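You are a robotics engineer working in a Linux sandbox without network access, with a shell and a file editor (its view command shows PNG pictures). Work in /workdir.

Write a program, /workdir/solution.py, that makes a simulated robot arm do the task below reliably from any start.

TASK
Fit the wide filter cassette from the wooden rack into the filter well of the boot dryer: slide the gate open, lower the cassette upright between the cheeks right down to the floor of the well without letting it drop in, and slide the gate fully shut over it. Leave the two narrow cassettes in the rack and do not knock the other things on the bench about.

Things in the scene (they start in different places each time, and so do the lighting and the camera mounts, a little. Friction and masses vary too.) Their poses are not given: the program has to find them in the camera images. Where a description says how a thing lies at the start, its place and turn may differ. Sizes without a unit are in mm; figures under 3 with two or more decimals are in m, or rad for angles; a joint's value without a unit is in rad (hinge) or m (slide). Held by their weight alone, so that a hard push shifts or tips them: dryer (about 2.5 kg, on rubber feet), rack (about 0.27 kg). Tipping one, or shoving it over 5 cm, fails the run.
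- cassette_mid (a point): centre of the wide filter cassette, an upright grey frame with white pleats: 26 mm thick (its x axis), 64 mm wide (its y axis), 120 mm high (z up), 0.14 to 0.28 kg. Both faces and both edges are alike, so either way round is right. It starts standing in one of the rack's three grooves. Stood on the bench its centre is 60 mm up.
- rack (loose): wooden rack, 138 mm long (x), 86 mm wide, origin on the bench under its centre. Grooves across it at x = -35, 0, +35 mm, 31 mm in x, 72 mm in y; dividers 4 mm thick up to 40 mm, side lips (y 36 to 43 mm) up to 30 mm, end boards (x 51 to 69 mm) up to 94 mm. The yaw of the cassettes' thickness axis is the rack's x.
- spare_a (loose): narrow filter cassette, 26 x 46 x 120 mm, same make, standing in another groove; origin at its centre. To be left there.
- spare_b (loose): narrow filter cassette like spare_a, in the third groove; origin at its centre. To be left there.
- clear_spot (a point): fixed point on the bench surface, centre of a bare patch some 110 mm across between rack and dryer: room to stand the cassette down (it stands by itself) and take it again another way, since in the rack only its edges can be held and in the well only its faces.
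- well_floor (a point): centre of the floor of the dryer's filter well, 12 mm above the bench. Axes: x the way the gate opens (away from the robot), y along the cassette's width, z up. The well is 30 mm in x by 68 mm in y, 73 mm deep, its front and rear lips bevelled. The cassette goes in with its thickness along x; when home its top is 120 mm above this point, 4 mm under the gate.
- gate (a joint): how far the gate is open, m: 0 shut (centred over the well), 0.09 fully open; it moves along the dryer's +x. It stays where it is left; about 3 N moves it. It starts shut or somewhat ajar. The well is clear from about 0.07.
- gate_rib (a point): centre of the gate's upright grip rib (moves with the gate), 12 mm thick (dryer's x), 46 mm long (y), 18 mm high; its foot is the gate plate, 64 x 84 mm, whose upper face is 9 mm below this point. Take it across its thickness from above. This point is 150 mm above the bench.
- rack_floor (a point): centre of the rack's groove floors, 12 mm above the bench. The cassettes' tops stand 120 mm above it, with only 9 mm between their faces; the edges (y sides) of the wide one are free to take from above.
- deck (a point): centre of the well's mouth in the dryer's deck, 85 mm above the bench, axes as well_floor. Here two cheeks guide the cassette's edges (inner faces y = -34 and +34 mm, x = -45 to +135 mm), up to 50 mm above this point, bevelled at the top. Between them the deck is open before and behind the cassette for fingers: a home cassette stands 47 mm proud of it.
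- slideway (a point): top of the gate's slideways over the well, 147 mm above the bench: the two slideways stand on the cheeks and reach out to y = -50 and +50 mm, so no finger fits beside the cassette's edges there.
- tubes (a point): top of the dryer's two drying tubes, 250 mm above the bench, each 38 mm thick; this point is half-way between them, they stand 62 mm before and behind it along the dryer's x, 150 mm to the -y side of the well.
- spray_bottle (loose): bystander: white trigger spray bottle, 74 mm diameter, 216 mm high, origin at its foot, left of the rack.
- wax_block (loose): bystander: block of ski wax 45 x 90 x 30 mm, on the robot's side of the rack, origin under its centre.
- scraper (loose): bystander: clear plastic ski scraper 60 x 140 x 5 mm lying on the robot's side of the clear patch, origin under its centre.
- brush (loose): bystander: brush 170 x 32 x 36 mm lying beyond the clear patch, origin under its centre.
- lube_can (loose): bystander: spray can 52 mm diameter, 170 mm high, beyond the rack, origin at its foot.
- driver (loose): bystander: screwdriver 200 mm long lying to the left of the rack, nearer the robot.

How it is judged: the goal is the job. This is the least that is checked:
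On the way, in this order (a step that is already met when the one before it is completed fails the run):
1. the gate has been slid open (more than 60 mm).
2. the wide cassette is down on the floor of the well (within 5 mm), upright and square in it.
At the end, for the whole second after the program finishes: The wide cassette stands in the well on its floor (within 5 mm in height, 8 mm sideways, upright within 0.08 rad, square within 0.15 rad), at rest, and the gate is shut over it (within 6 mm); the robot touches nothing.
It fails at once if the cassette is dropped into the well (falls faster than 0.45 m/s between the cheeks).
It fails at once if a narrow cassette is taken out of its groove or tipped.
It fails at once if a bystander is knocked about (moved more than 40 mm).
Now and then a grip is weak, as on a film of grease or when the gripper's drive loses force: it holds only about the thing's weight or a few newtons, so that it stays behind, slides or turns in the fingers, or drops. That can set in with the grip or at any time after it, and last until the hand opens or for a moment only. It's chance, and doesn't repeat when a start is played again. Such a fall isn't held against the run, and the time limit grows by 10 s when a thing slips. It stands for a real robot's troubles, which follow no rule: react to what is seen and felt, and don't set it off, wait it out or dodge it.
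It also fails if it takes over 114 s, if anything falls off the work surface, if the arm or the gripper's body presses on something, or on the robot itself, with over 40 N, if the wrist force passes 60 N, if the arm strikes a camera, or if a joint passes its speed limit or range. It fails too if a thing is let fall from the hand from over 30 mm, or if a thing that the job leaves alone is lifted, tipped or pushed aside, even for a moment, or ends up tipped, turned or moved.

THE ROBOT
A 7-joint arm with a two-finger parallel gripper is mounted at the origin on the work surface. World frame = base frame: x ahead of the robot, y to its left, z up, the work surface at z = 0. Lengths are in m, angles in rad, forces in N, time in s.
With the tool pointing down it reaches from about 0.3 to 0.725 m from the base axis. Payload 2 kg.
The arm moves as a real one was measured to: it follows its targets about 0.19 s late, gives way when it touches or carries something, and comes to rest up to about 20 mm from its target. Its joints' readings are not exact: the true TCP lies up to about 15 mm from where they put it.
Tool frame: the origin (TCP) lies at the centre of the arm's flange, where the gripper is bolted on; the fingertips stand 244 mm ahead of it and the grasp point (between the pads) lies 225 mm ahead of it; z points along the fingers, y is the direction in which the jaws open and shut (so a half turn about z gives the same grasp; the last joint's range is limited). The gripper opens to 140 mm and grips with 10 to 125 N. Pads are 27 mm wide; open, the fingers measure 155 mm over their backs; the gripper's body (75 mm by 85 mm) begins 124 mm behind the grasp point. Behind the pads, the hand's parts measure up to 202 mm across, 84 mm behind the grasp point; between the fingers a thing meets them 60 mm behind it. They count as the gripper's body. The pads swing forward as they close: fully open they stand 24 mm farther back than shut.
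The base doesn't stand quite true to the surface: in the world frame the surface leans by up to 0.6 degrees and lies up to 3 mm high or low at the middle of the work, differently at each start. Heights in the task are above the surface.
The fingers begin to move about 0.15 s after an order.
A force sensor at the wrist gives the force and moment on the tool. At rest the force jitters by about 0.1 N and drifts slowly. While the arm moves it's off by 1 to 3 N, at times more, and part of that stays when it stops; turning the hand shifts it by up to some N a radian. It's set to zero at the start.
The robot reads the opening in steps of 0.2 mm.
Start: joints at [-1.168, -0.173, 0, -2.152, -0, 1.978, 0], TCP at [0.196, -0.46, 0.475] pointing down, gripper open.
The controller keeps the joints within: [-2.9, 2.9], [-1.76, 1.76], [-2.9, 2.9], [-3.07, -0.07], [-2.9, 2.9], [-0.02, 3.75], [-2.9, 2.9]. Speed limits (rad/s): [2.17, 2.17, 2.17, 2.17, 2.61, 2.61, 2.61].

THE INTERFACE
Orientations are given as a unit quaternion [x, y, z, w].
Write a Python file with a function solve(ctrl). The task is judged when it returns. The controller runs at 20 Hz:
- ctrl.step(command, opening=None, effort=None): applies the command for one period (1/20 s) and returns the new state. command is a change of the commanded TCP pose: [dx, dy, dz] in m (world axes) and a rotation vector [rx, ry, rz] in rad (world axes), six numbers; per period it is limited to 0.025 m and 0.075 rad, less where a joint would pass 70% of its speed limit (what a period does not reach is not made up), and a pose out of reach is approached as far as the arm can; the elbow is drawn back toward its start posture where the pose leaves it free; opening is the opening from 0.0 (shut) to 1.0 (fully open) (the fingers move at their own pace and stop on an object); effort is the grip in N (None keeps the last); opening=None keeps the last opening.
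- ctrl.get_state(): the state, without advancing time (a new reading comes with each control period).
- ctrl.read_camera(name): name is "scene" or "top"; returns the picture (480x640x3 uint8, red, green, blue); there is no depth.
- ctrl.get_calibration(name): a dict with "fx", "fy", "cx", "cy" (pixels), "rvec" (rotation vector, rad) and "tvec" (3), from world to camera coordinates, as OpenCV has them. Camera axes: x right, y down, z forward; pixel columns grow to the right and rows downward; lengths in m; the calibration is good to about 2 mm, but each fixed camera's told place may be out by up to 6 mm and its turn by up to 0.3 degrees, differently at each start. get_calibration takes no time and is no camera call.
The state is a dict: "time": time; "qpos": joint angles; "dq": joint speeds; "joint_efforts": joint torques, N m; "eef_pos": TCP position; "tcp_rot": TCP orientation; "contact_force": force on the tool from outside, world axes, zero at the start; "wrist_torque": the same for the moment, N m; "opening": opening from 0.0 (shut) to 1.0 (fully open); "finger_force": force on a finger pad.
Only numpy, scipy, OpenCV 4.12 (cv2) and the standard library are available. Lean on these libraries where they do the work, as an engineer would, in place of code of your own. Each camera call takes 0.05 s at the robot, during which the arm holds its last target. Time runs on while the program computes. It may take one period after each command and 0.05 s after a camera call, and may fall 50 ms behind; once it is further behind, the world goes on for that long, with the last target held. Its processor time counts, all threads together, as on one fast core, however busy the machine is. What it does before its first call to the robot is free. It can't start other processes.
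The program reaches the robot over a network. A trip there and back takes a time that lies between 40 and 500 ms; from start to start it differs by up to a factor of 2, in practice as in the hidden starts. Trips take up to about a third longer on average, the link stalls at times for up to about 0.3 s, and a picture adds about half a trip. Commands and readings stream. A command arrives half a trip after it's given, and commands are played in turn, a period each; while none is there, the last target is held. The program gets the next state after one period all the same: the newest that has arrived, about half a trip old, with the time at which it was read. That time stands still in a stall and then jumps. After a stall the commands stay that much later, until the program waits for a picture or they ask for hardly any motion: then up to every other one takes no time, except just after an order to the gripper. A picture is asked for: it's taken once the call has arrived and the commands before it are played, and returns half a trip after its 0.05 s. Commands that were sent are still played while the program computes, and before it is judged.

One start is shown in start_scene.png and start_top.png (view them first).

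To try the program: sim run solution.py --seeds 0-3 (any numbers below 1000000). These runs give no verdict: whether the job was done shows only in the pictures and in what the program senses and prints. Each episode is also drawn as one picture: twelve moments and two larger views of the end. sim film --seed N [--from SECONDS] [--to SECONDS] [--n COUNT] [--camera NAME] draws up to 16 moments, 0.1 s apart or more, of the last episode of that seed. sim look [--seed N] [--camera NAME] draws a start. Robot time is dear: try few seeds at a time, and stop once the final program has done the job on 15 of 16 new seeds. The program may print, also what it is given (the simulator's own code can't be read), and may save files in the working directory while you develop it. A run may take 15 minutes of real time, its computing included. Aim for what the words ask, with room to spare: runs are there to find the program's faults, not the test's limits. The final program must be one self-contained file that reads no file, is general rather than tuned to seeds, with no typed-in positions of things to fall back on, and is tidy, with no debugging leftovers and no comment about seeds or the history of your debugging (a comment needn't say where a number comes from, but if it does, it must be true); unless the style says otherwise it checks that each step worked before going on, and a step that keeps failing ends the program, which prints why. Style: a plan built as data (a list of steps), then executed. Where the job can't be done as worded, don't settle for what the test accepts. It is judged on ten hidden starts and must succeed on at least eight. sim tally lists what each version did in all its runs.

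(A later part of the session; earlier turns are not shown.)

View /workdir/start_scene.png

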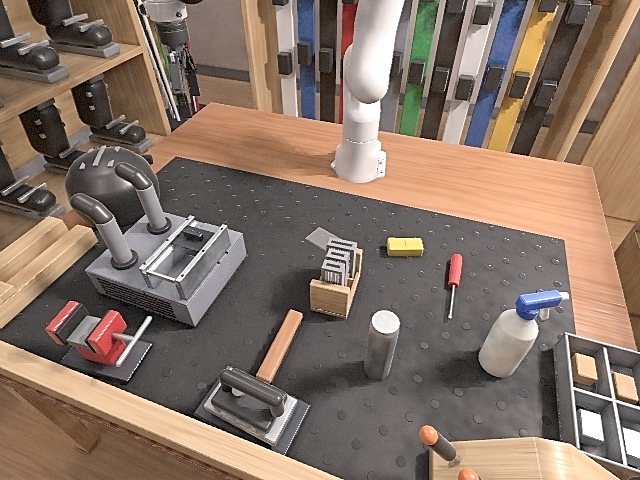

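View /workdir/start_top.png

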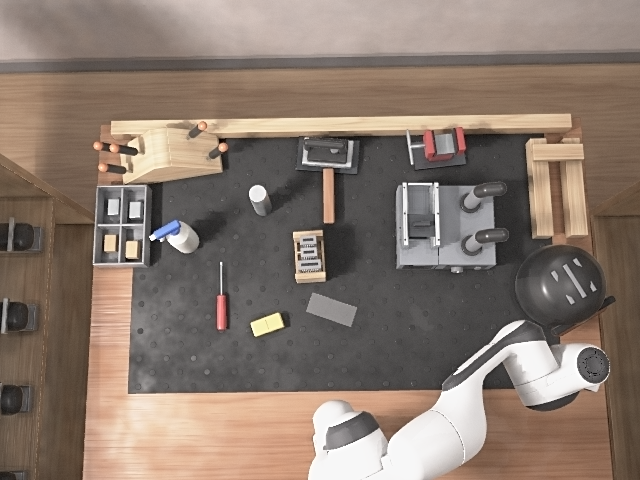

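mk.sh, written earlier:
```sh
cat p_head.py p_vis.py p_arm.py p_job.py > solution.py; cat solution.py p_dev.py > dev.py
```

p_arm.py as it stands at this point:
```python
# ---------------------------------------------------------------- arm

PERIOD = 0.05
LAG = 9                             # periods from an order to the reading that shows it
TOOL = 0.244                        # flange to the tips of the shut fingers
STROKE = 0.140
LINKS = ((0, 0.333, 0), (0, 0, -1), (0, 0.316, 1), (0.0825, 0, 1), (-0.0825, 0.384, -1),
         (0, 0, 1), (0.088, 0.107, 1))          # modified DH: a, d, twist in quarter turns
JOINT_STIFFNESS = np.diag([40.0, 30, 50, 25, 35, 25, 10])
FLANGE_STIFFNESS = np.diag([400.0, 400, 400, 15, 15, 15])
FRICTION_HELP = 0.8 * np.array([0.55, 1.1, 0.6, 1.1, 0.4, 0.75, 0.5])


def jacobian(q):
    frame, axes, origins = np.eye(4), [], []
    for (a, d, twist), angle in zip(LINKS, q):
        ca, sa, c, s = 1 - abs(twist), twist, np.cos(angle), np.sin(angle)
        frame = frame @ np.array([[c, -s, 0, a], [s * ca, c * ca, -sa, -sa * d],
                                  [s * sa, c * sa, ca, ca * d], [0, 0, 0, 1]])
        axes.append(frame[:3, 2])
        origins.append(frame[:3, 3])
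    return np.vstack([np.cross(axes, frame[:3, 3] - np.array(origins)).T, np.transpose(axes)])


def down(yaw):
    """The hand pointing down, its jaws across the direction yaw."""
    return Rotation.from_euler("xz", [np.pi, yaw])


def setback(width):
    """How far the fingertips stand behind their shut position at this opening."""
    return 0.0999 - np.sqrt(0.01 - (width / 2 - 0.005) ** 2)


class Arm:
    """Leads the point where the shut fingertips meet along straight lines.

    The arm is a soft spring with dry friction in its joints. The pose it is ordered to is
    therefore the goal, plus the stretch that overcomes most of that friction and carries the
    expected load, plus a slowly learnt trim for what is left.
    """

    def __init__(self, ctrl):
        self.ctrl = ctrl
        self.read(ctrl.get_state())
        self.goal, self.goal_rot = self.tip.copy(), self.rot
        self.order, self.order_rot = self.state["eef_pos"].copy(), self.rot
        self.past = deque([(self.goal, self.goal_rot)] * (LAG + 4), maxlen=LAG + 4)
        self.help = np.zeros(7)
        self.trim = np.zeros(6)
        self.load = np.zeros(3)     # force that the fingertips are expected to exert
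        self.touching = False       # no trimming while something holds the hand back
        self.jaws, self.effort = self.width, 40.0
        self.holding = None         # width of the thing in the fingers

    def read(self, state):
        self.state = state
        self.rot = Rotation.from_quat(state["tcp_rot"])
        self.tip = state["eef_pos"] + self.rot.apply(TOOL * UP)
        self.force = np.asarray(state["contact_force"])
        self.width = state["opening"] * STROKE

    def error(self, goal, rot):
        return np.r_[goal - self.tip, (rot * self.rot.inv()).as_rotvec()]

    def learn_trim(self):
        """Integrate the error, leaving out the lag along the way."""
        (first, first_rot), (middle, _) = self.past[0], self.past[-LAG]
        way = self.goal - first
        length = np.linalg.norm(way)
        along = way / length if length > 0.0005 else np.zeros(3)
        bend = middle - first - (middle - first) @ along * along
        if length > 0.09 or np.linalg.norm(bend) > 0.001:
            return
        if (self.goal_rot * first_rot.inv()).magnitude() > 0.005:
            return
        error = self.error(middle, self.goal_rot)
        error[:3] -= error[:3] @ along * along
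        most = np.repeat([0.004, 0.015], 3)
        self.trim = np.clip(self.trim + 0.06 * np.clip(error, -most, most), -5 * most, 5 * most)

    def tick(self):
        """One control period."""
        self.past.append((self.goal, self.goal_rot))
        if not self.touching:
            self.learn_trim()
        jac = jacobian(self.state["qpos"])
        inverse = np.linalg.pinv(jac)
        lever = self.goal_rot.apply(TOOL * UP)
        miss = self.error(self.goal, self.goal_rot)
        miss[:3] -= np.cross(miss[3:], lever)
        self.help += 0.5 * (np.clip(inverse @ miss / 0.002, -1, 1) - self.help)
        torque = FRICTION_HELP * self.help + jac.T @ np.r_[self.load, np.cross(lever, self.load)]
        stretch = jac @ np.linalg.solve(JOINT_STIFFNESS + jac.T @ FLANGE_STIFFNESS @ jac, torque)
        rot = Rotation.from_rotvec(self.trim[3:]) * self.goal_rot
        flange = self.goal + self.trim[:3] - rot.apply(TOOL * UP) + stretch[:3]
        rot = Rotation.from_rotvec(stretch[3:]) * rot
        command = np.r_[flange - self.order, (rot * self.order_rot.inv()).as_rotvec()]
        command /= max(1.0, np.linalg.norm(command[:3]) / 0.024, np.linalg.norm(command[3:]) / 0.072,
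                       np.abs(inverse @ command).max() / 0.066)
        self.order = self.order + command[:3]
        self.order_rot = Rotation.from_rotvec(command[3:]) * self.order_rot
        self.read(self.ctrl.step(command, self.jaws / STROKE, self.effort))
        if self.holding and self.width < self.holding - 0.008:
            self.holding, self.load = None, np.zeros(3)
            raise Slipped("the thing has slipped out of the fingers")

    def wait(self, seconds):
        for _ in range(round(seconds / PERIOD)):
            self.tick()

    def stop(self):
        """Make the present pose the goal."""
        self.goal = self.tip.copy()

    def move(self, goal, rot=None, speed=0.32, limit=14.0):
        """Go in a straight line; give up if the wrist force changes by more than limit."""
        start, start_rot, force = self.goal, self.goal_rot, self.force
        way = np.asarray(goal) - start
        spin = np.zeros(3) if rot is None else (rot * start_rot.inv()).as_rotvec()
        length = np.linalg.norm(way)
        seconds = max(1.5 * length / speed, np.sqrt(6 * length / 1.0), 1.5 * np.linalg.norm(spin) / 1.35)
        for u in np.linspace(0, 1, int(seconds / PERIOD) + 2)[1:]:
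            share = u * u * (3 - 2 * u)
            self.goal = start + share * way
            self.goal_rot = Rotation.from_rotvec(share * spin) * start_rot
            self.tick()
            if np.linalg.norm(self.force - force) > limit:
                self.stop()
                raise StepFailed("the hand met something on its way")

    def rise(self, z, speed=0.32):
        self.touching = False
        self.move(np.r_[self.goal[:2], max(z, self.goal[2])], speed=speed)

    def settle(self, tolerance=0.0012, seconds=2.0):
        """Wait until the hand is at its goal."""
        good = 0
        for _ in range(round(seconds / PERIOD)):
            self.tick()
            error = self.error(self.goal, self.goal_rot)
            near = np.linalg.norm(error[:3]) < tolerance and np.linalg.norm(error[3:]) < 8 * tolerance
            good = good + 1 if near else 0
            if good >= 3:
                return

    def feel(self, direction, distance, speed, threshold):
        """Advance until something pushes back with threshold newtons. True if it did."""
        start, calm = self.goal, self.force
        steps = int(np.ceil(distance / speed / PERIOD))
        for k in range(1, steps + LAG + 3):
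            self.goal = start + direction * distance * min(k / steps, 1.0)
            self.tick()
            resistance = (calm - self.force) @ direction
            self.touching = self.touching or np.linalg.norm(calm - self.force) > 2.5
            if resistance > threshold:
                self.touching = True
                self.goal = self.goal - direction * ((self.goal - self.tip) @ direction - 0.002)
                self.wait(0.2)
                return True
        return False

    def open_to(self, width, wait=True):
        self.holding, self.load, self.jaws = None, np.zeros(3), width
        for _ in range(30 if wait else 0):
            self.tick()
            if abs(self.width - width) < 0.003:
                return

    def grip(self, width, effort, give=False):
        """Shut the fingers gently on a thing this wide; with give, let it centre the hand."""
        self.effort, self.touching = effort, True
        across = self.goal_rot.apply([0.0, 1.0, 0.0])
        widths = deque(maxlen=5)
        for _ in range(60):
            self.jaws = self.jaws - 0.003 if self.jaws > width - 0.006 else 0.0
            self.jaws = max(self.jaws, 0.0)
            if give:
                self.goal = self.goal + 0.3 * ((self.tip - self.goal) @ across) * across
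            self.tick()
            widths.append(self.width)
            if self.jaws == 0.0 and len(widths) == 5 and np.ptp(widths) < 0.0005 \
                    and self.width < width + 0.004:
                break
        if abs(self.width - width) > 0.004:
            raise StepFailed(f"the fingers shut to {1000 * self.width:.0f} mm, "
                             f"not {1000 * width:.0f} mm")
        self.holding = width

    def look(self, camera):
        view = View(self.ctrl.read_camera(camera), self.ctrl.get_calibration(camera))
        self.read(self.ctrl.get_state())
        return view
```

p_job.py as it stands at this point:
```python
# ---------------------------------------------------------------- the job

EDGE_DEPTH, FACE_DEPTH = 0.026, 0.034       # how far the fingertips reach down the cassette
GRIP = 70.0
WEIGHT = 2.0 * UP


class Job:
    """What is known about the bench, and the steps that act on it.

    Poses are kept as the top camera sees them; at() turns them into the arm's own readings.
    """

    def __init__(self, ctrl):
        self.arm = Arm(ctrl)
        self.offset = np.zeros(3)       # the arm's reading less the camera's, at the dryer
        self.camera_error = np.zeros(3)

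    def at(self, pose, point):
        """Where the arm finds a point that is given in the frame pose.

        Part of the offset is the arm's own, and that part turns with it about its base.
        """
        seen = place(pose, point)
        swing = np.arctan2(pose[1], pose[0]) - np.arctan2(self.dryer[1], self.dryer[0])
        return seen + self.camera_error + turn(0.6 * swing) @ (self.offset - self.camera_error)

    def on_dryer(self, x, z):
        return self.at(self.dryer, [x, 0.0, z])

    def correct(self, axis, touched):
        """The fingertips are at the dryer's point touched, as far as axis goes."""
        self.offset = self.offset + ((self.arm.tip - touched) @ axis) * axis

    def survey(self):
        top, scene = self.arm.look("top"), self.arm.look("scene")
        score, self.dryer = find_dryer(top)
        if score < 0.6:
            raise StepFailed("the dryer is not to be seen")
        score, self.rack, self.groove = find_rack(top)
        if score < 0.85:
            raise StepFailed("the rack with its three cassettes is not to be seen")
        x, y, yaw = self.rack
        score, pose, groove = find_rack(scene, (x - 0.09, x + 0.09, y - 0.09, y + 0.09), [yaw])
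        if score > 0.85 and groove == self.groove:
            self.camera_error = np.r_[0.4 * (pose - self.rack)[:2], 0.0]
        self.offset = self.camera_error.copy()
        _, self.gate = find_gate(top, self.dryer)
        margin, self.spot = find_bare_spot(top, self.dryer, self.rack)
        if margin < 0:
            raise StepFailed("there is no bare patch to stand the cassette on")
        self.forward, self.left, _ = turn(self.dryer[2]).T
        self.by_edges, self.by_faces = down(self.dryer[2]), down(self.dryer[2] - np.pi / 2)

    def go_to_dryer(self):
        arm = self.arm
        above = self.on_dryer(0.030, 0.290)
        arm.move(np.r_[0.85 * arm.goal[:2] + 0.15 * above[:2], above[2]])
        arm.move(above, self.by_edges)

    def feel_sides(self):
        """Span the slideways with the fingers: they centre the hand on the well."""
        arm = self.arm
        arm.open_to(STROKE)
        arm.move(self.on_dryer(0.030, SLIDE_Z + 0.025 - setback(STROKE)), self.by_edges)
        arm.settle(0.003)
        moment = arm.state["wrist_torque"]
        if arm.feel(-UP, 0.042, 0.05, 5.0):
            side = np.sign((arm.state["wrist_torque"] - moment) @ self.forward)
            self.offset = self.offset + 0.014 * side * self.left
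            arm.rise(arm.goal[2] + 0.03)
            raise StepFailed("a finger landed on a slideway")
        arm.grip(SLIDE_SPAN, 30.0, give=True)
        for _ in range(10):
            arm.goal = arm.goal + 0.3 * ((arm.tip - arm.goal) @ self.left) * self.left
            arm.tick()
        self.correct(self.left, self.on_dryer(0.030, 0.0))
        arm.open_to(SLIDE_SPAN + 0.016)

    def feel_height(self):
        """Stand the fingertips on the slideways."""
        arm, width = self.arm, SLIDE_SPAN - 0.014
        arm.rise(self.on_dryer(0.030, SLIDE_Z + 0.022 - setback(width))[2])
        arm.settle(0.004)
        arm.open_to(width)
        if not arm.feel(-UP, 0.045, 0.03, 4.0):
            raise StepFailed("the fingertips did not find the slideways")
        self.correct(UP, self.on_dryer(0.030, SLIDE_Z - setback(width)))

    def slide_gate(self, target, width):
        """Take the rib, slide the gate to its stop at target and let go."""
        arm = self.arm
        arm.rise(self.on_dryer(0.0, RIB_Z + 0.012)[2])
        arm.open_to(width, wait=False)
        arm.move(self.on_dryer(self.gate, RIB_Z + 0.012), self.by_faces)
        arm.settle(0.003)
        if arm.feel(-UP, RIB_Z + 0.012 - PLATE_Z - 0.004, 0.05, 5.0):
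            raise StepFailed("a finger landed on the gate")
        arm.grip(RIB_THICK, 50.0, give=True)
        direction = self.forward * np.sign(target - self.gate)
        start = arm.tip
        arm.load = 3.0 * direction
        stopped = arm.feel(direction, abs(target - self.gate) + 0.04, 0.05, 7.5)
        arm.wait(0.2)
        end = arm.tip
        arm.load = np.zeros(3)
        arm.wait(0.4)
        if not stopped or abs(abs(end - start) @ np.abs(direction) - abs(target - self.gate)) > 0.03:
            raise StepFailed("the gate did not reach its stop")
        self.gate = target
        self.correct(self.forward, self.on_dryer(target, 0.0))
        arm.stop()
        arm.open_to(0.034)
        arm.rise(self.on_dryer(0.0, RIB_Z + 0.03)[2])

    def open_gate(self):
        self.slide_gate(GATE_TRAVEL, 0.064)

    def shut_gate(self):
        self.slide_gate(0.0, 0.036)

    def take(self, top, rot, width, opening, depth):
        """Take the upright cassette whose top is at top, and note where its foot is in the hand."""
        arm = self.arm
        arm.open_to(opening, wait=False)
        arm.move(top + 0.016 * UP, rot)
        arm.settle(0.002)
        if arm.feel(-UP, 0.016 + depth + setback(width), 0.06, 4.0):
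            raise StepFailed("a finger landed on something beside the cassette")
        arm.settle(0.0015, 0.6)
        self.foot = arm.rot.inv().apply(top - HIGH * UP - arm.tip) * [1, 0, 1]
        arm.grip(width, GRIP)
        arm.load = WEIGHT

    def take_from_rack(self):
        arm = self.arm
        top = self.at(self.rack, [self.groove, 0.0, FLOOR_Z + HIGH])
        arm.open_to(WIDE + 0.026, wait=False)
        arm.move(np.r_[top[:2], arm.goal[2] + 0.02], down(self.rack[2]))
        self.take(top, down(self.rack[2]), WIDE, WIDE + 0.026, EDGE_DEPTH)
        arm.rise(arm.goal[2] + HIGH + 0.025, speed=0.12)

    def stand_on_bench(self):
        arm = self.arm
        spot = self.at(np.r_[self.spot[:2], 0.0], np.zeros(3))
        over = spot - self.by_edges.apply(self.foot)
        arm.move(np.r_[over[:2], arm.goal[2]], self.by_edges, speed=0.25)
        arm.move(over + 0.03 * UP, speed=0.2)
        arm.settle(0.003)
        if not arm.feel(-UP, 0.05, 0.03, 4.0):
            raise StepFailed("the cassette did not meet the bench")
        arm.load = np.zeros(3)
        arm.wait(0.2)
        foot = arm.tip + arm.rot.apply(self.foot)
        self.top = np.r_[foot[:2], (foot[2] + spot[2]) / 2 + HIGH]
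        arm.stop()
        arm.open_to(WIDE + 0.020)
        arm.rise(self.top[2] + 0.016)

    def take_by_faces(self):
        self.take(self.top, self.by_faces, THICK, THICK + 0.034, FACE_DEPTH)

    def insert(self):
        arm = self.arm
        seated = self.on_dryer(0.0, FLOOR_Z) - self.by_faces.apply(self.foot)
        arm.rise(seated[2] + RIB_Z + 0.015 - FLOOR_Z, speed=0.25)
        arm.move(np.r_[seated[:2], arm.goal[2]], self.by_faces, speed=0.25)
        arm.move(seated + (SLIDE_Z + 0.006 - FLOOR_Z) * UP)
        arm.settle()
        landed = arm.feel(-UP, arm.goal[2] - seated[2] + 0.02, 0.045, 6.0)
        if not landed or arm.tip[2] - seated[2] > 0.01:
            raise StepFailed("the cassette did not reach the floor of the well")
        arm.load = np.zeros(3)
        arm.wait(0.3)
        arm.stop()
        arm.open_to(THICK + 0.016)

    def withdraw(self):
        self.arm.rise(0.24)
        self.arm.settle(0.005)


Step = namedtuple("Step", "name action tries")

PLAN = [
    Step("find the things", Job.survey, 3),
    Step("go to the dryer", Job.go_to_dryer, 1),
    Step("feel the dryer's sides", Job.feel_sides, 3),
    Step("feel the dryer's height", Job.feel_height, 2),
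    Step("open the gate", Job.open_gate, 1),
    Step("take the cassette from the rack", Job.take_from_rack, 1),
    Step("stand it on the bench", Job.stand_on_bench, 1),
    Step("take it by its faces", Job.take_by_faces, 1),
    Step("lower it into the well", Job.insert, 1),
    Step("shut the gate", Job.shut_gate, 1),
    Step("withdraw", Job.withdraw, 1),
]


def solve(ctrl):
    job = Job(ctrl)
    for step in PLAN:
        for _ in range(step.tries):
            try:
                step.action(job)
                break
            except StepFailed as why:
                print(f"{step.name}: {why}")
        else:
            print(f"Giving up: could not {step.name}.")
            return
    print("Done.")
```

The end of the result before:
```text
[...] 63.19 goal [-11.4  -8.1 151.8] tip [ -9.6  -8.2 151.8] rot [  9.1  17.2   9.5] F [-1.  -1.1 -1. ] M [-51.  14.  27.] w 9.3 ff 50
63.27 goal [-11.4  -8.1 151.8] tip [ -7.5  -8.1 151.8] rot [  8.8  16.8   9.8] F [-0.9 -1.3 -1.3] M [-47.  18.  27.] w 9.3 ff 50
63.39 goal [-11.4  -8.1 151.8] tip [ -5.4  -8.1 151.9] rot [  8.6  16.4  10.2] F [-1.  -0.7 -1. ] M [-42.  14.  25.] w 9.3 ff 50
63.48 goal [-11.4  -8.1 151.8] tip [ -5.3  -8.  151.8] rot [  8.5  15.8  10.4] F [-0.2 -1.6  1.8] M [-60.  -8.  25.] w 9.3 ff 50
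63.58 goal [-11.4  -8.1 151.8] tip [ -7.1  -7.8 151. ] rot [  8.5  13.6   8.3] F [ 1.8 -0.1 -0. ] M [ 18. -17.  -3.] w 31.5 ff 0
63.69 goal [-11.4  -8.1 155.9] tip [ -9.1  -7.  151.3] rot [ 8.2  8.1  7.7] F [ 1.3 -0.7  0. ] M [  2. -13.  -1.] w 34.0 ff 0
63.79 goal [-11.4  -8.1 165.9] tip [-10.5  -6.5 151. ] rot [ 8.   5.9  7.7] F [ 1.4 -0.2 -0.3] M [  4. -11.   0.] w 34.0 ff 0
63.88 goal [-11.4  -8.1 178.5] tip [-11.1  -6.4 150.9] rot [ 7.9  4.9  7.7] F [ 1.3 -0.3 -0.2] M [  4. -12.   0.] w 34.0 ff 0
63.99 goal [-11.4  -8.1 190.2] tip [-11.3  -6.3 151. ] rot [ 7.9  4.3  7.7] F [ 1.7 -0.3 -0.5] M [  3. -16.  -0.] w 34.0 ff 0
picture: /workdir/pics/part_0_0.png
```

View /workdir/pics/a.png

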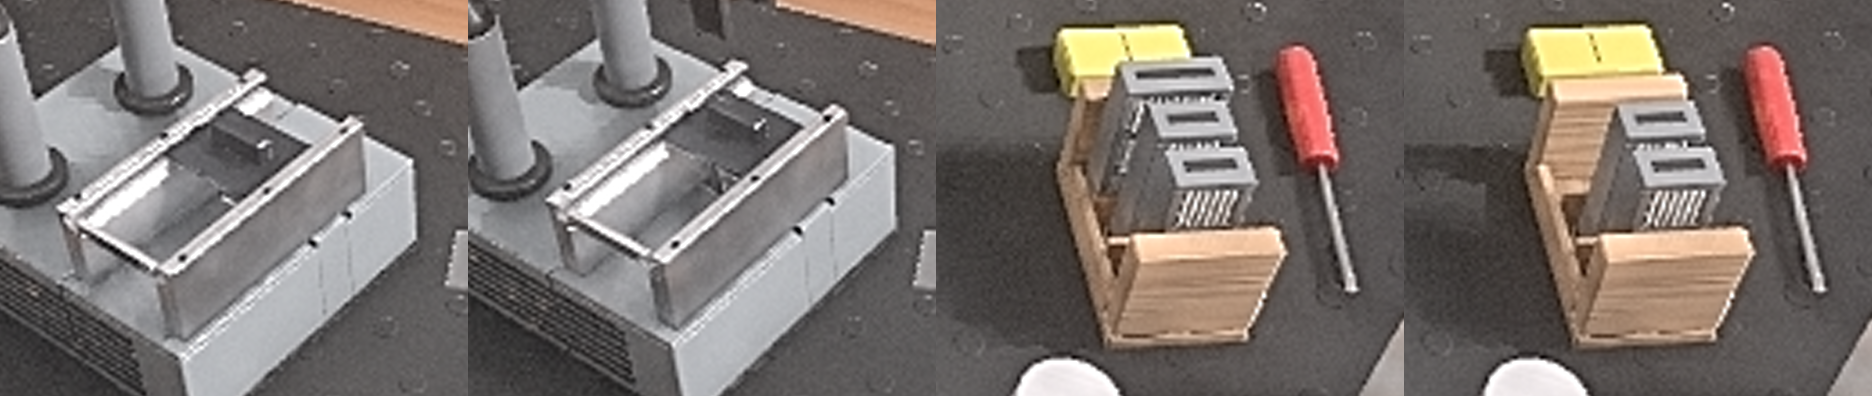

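```bash
cd /workdir; python3 - <<'E'
s=open('p_arm.py').read()
s=s.replace("FRICTION_HELP = 0.8 * np.array","FRICTION_HELP = 0.95 * np.array")
s=s.replace("self.trim + 0.06 *","self.trim + 0.05 *")
s=s.replace('''        self.order = self.order + command[:3]
''','''        if np.linalg.norm(command[:3]) < 0.0002 and np.linalg.norm(command[3:]) < 0.0008:
            command[:] = 0.0        # idle periods let a link that has stalled catch up
        self.order = self.order + command[:3]
''')
s=s.replace('''        self.read(self.ctrl.step(command, self.jaws / STROKE, self.effort))
''','''        if self.sent == (self.jaws, self.effort):
            self.read(self.ctrl.step(command))
        else:
            self.sent = (self.jaws, self.effort)
            self.read(self.ctrl.step(command, self.jaws / STROKE, self.effort))
''')
s=s.replace('''        self.holding = None         #''','''        self.sent = None
        self.holding = None         #''')
s=s.replace('''    def open_to(self''','''    def lean(self, direction, distance, speed, lead):
        """Advance with the goal at most lead ahead of the hand, which bounds the force.

        True if the hand comes to a halt within distance, False if it gets that far.
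        """
        start, trail = self.tip, deque()
        self.touching = True
        while (self.tip - start) @ direction < distance:
            ahead = (self.goal - self.tip) @ direction
            self.goal = self.goal + direction * min(speed * PERIOD, lead - ahead)
            self.tick()
            now, here = self.state["time"], self.tip @ direction
            if ahead < lead - 0.001:
                trail.clear()
            trail.append((now, here))
            if len(trail) > LAG and now - trail[-LAG][0] > 0.3 and here - trail[-LAG][1] < 0.0006:
                return True
        return False

    def open_to(self''')
open('p_arm.py','w').write(s)
s=open('p_job.py').read()
a=s.index("        start = arm.tip\n        arm.load = 3.0");b=s.index("        arm.open_to(0.034)")
s=s[:a]+'''        start, calm, shut = arm.tip, arm.force, arm.width
        way = (self.on_dryer(target, 0.0) - start) @ direction
        arm.load = GATE_FORCE * direction
        arm.lean(direction, way - 0.030, 0.06, 0.025)
        stopped = arm.lean(direction, 0.060, 0.03, 0.009)
        print("gate", (calm - arm.force) @ direction, arm.width - shut, (arm.tip - start) @ direction, way)
        if not stopped:
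            raise StepFailed("the gate did not reach its stop")
        self.gate = target
        self.correct(self.forward, self.on_dryer(target, 0.0))
        arm.load = np.zeros(3)
        arm.goal = arm.tip + 0.002 * direction
        arm.wait(0.3)
'''+s[b:]
s=s.replace("GRIP = 70.0","GRIP, GATE_FORCE = 70.0, 3.0")
s=s.replace("over + 0.03 * UP","over + 0.035 * UP").replace("arm.feel(-UP, 0.05, 0.03, 4.0)","arm.feel(-UP, 0.055, 0.035, 4.0)")
s=s.replace('''        self.top = np.r_[foot''','''        print("foot z", foot[2] - spot[2]); arm.look("scene")
        self.top = np.r_[foot''')
s=s.replace('''        if not landed or''','''        print("seat", self.arm.tip - seated)
        if not landed or''')
s=s.replace('''        self.foot = arm.rot.inv()''','''        arm.look("scene")
        self.foot = arm.rot.inv()''').replace('''        arm.load = WEIGHT
''','''        arm.load = WEIGHT; arm.look("scene")
''')
open('p_job.py','w').write(s)
E
sh mk.sh; sim run dev.py --seeds 1-4
```

```text
seed 1: ran (66.79 s, 0.42 s of it while the program computed)
  peaks (forces smoothed over 0.04 s; joint_speed as a share of its limit): {'wrist_N': 14.29, 'joint_speed': 0.51}
  printed:
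      [  0.5] find the things                  off [ 4.8 -5.   0. ]
      [  3.3] go to the dryer                  off [ 4.8 -5.   0. ]
      [  9.2] feel the dryer's sides           off [  8.2 -19.8   0. ]
      [ 12.3] feel the dryer's height          off [  8.2 -19.8   8.9]
    gate 8.43367959595402 0.0 0.08646332803019272 0.08142155774877048
      [ 22.3] open the gate                    off [ 13.1 -18.7   8.9]
      [ 32.3] take the cassette from the rack  off [ 13.1 -18.7   8.9]
    foot z -5.300689102789857e-05
      [ 38.7] stand it on the bench            off [ 13.1 -18.7   8.9]
      [ 46.2] take it by its faces             off [ 13.1 -18.7   8.9]
    seat [-3.75807303e-05  1.78445879e-04  7.05742694e-04]
      [ 54.6] lower it into the well           off [ 13.1 -18.7   8.9]
    gate 5.9207996986300415 0.0 0.09078471806772558 0.08933411704621562
      [ 63.5] shut the gate                    off [ 11.7 -19.    8.9]
      [ 64.6] withdraw                         off [ 11.7 -19.    8.9]
    Done.
      LOG 47153
seed 2: ran (67.69 s, 0.46 s of it while the program computed)
  peaks (forces smoothed over 0.04 s; joint_speed as a share of its limit): {'wrist_N': 12.15, 'joint_speed': 0.51}
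  printed:
      [  0.5] find the things                  off [-2.2  2.4  0. ]
      [  3.6] go to the dryer                  off [-2.2  2.4  0. ]
      [  9.5] feel the dryer's sides           off [-4.2 -7.4  0. ]
      [ 12.8] feel the dryer's height          off [-4.2 -7.4  6.5]
    gate 7.963450960923319 0.0 0.07817533090181204 0.07502868810157373
      [ 22.6] open the gate                    off [-1.2 -8.   6.5]
      [ 31.5] take the cassette from the rack  off [-1.2 -8.   6.5]
    foot z 0.0036586200158639642
      [ 38.4] stand it on the bench            off [-1.2 -8.   6.5]
      [ 46.0] take it by its faces             off [-1.2 -8.   6.5]
    seat [ 0.00016293  0.00037115 -0.00143568]
      [ 55.6] lower it into the well           off [-1.2 -8.   6.5]
    gate 9.692365479661031 0.0 0.09061436203603898 0.08956174375348781
      [ 64.8] shut the gate                    off [-2.2 -7.8  6.5]
      [ 65.8] withdraw                         off [-2.2 -7.8  6.5]
    Done.
      LOG 80662
seed 3: ran (63.68 s, 0.45 s of it while the program computed)
  peaks (forces smoothed over 0.04 s; joint_speed as a share of its limit): {'wrist_N': 11.15, 'joint_speed': 0.51}
  printed:
      [  0.4] find the things                  off [1.4 2.6 0. ]
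      [  3.0] go to the dryer                  off [1.4 2.6 0. ]
      [  8.8] feel the dryer's sides           off [ 1.7 -4.1  0. ]
      [ 11.6] feel the dryer's height          off [ 1.7 -4.1  4.8]
    gate 8.267897325099202 0.0 0.08920993803679175 0.08791168130059668
      [ 21.9] open the gate                    off [ 3.  -4.   4.8]
      [ 31.9] take the cassette from the rack  off [ 3.  -4.   4.8]
    foot z 0.012747632434275194
      [ 37.6] stand it on the bench            off [ 3.  -4.   4.8]
      [ 43.4] take it by its faces             off [ 3.  -4.   4.8]
    seat [-0.00047451 -0.00057428  0.00532554]
      [ 52.0] lower it into the well           off [ 3.  -4.   4.8]
    gate 9.38916719459677 0.0 0.09080734207221829 0.08946040677945248
      [ 60.6] shut the gate                    off [ 1.7 -4.1  4.8]
      [ 61.6] withdraw                         off [ 1.7 -4.1  4.8]
    Done.
      LOG 99893
seed 4: ran (68.6 s, 0.4 s of it while the program computed)
  peaks (forces smoothed over 0.04 s; joint_speed as a share of its limit): {'wrist_N': 14.16, 'joint_speed': 0.51}
  printed:
      [  0.6] find the things                  off [-3.3 -1.6  0. ]
      [  3.5] go to the dryer                  off [-3.3 -1.6  0. ]
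      [  9.6] feel the dryer's sides           off [-5.  -9.4  0. ]
      [ 13.0] feel the dryer's height          off [-5.  -9.4 11.8]
    gate 7.980271568442428 0.0 0.08683478509095127 0.07244538529759388
      [ 23.9] open the gate                    off [  9.1 -12.4  11.8]
      [ 33.8] take the cassette from the rack  off [  9.1 -12.4  11.8]
    foot z -0.0007083836648952846
      [ 40.4] stand it on the bench            off [  9.1 -12.4  11.8]
      [ 46.2] take it by its faces             off [  9.1 -12.4  11.8]
    seat [3.16461667e-05 1.05756903e-04 1.46012556e-04]
      [ 54.9] lower it into the well           off [  9.1 -12.4  11.8]
    gate 8.539800909790324 0.0 0.094262509000069 0.0894852683489803
      [ 65.6] shut the gate                    off [  4.4 -11.4  11.8]
      [ 66.6] withdraw                         off [  4.4 -11.4  11.8]
    Done.
      LOG 16879
seed 1 drawn, picture: /workdir/pics/film_30_1.png
seed 2 drawn, picture: /workdir/pics/film_30_2.png
seed 3 drawn, picture: /workdir/pics/film_30_3.png
seed 4 drawn, picture: /workdir/pics/film_30_4.png
4 run
```

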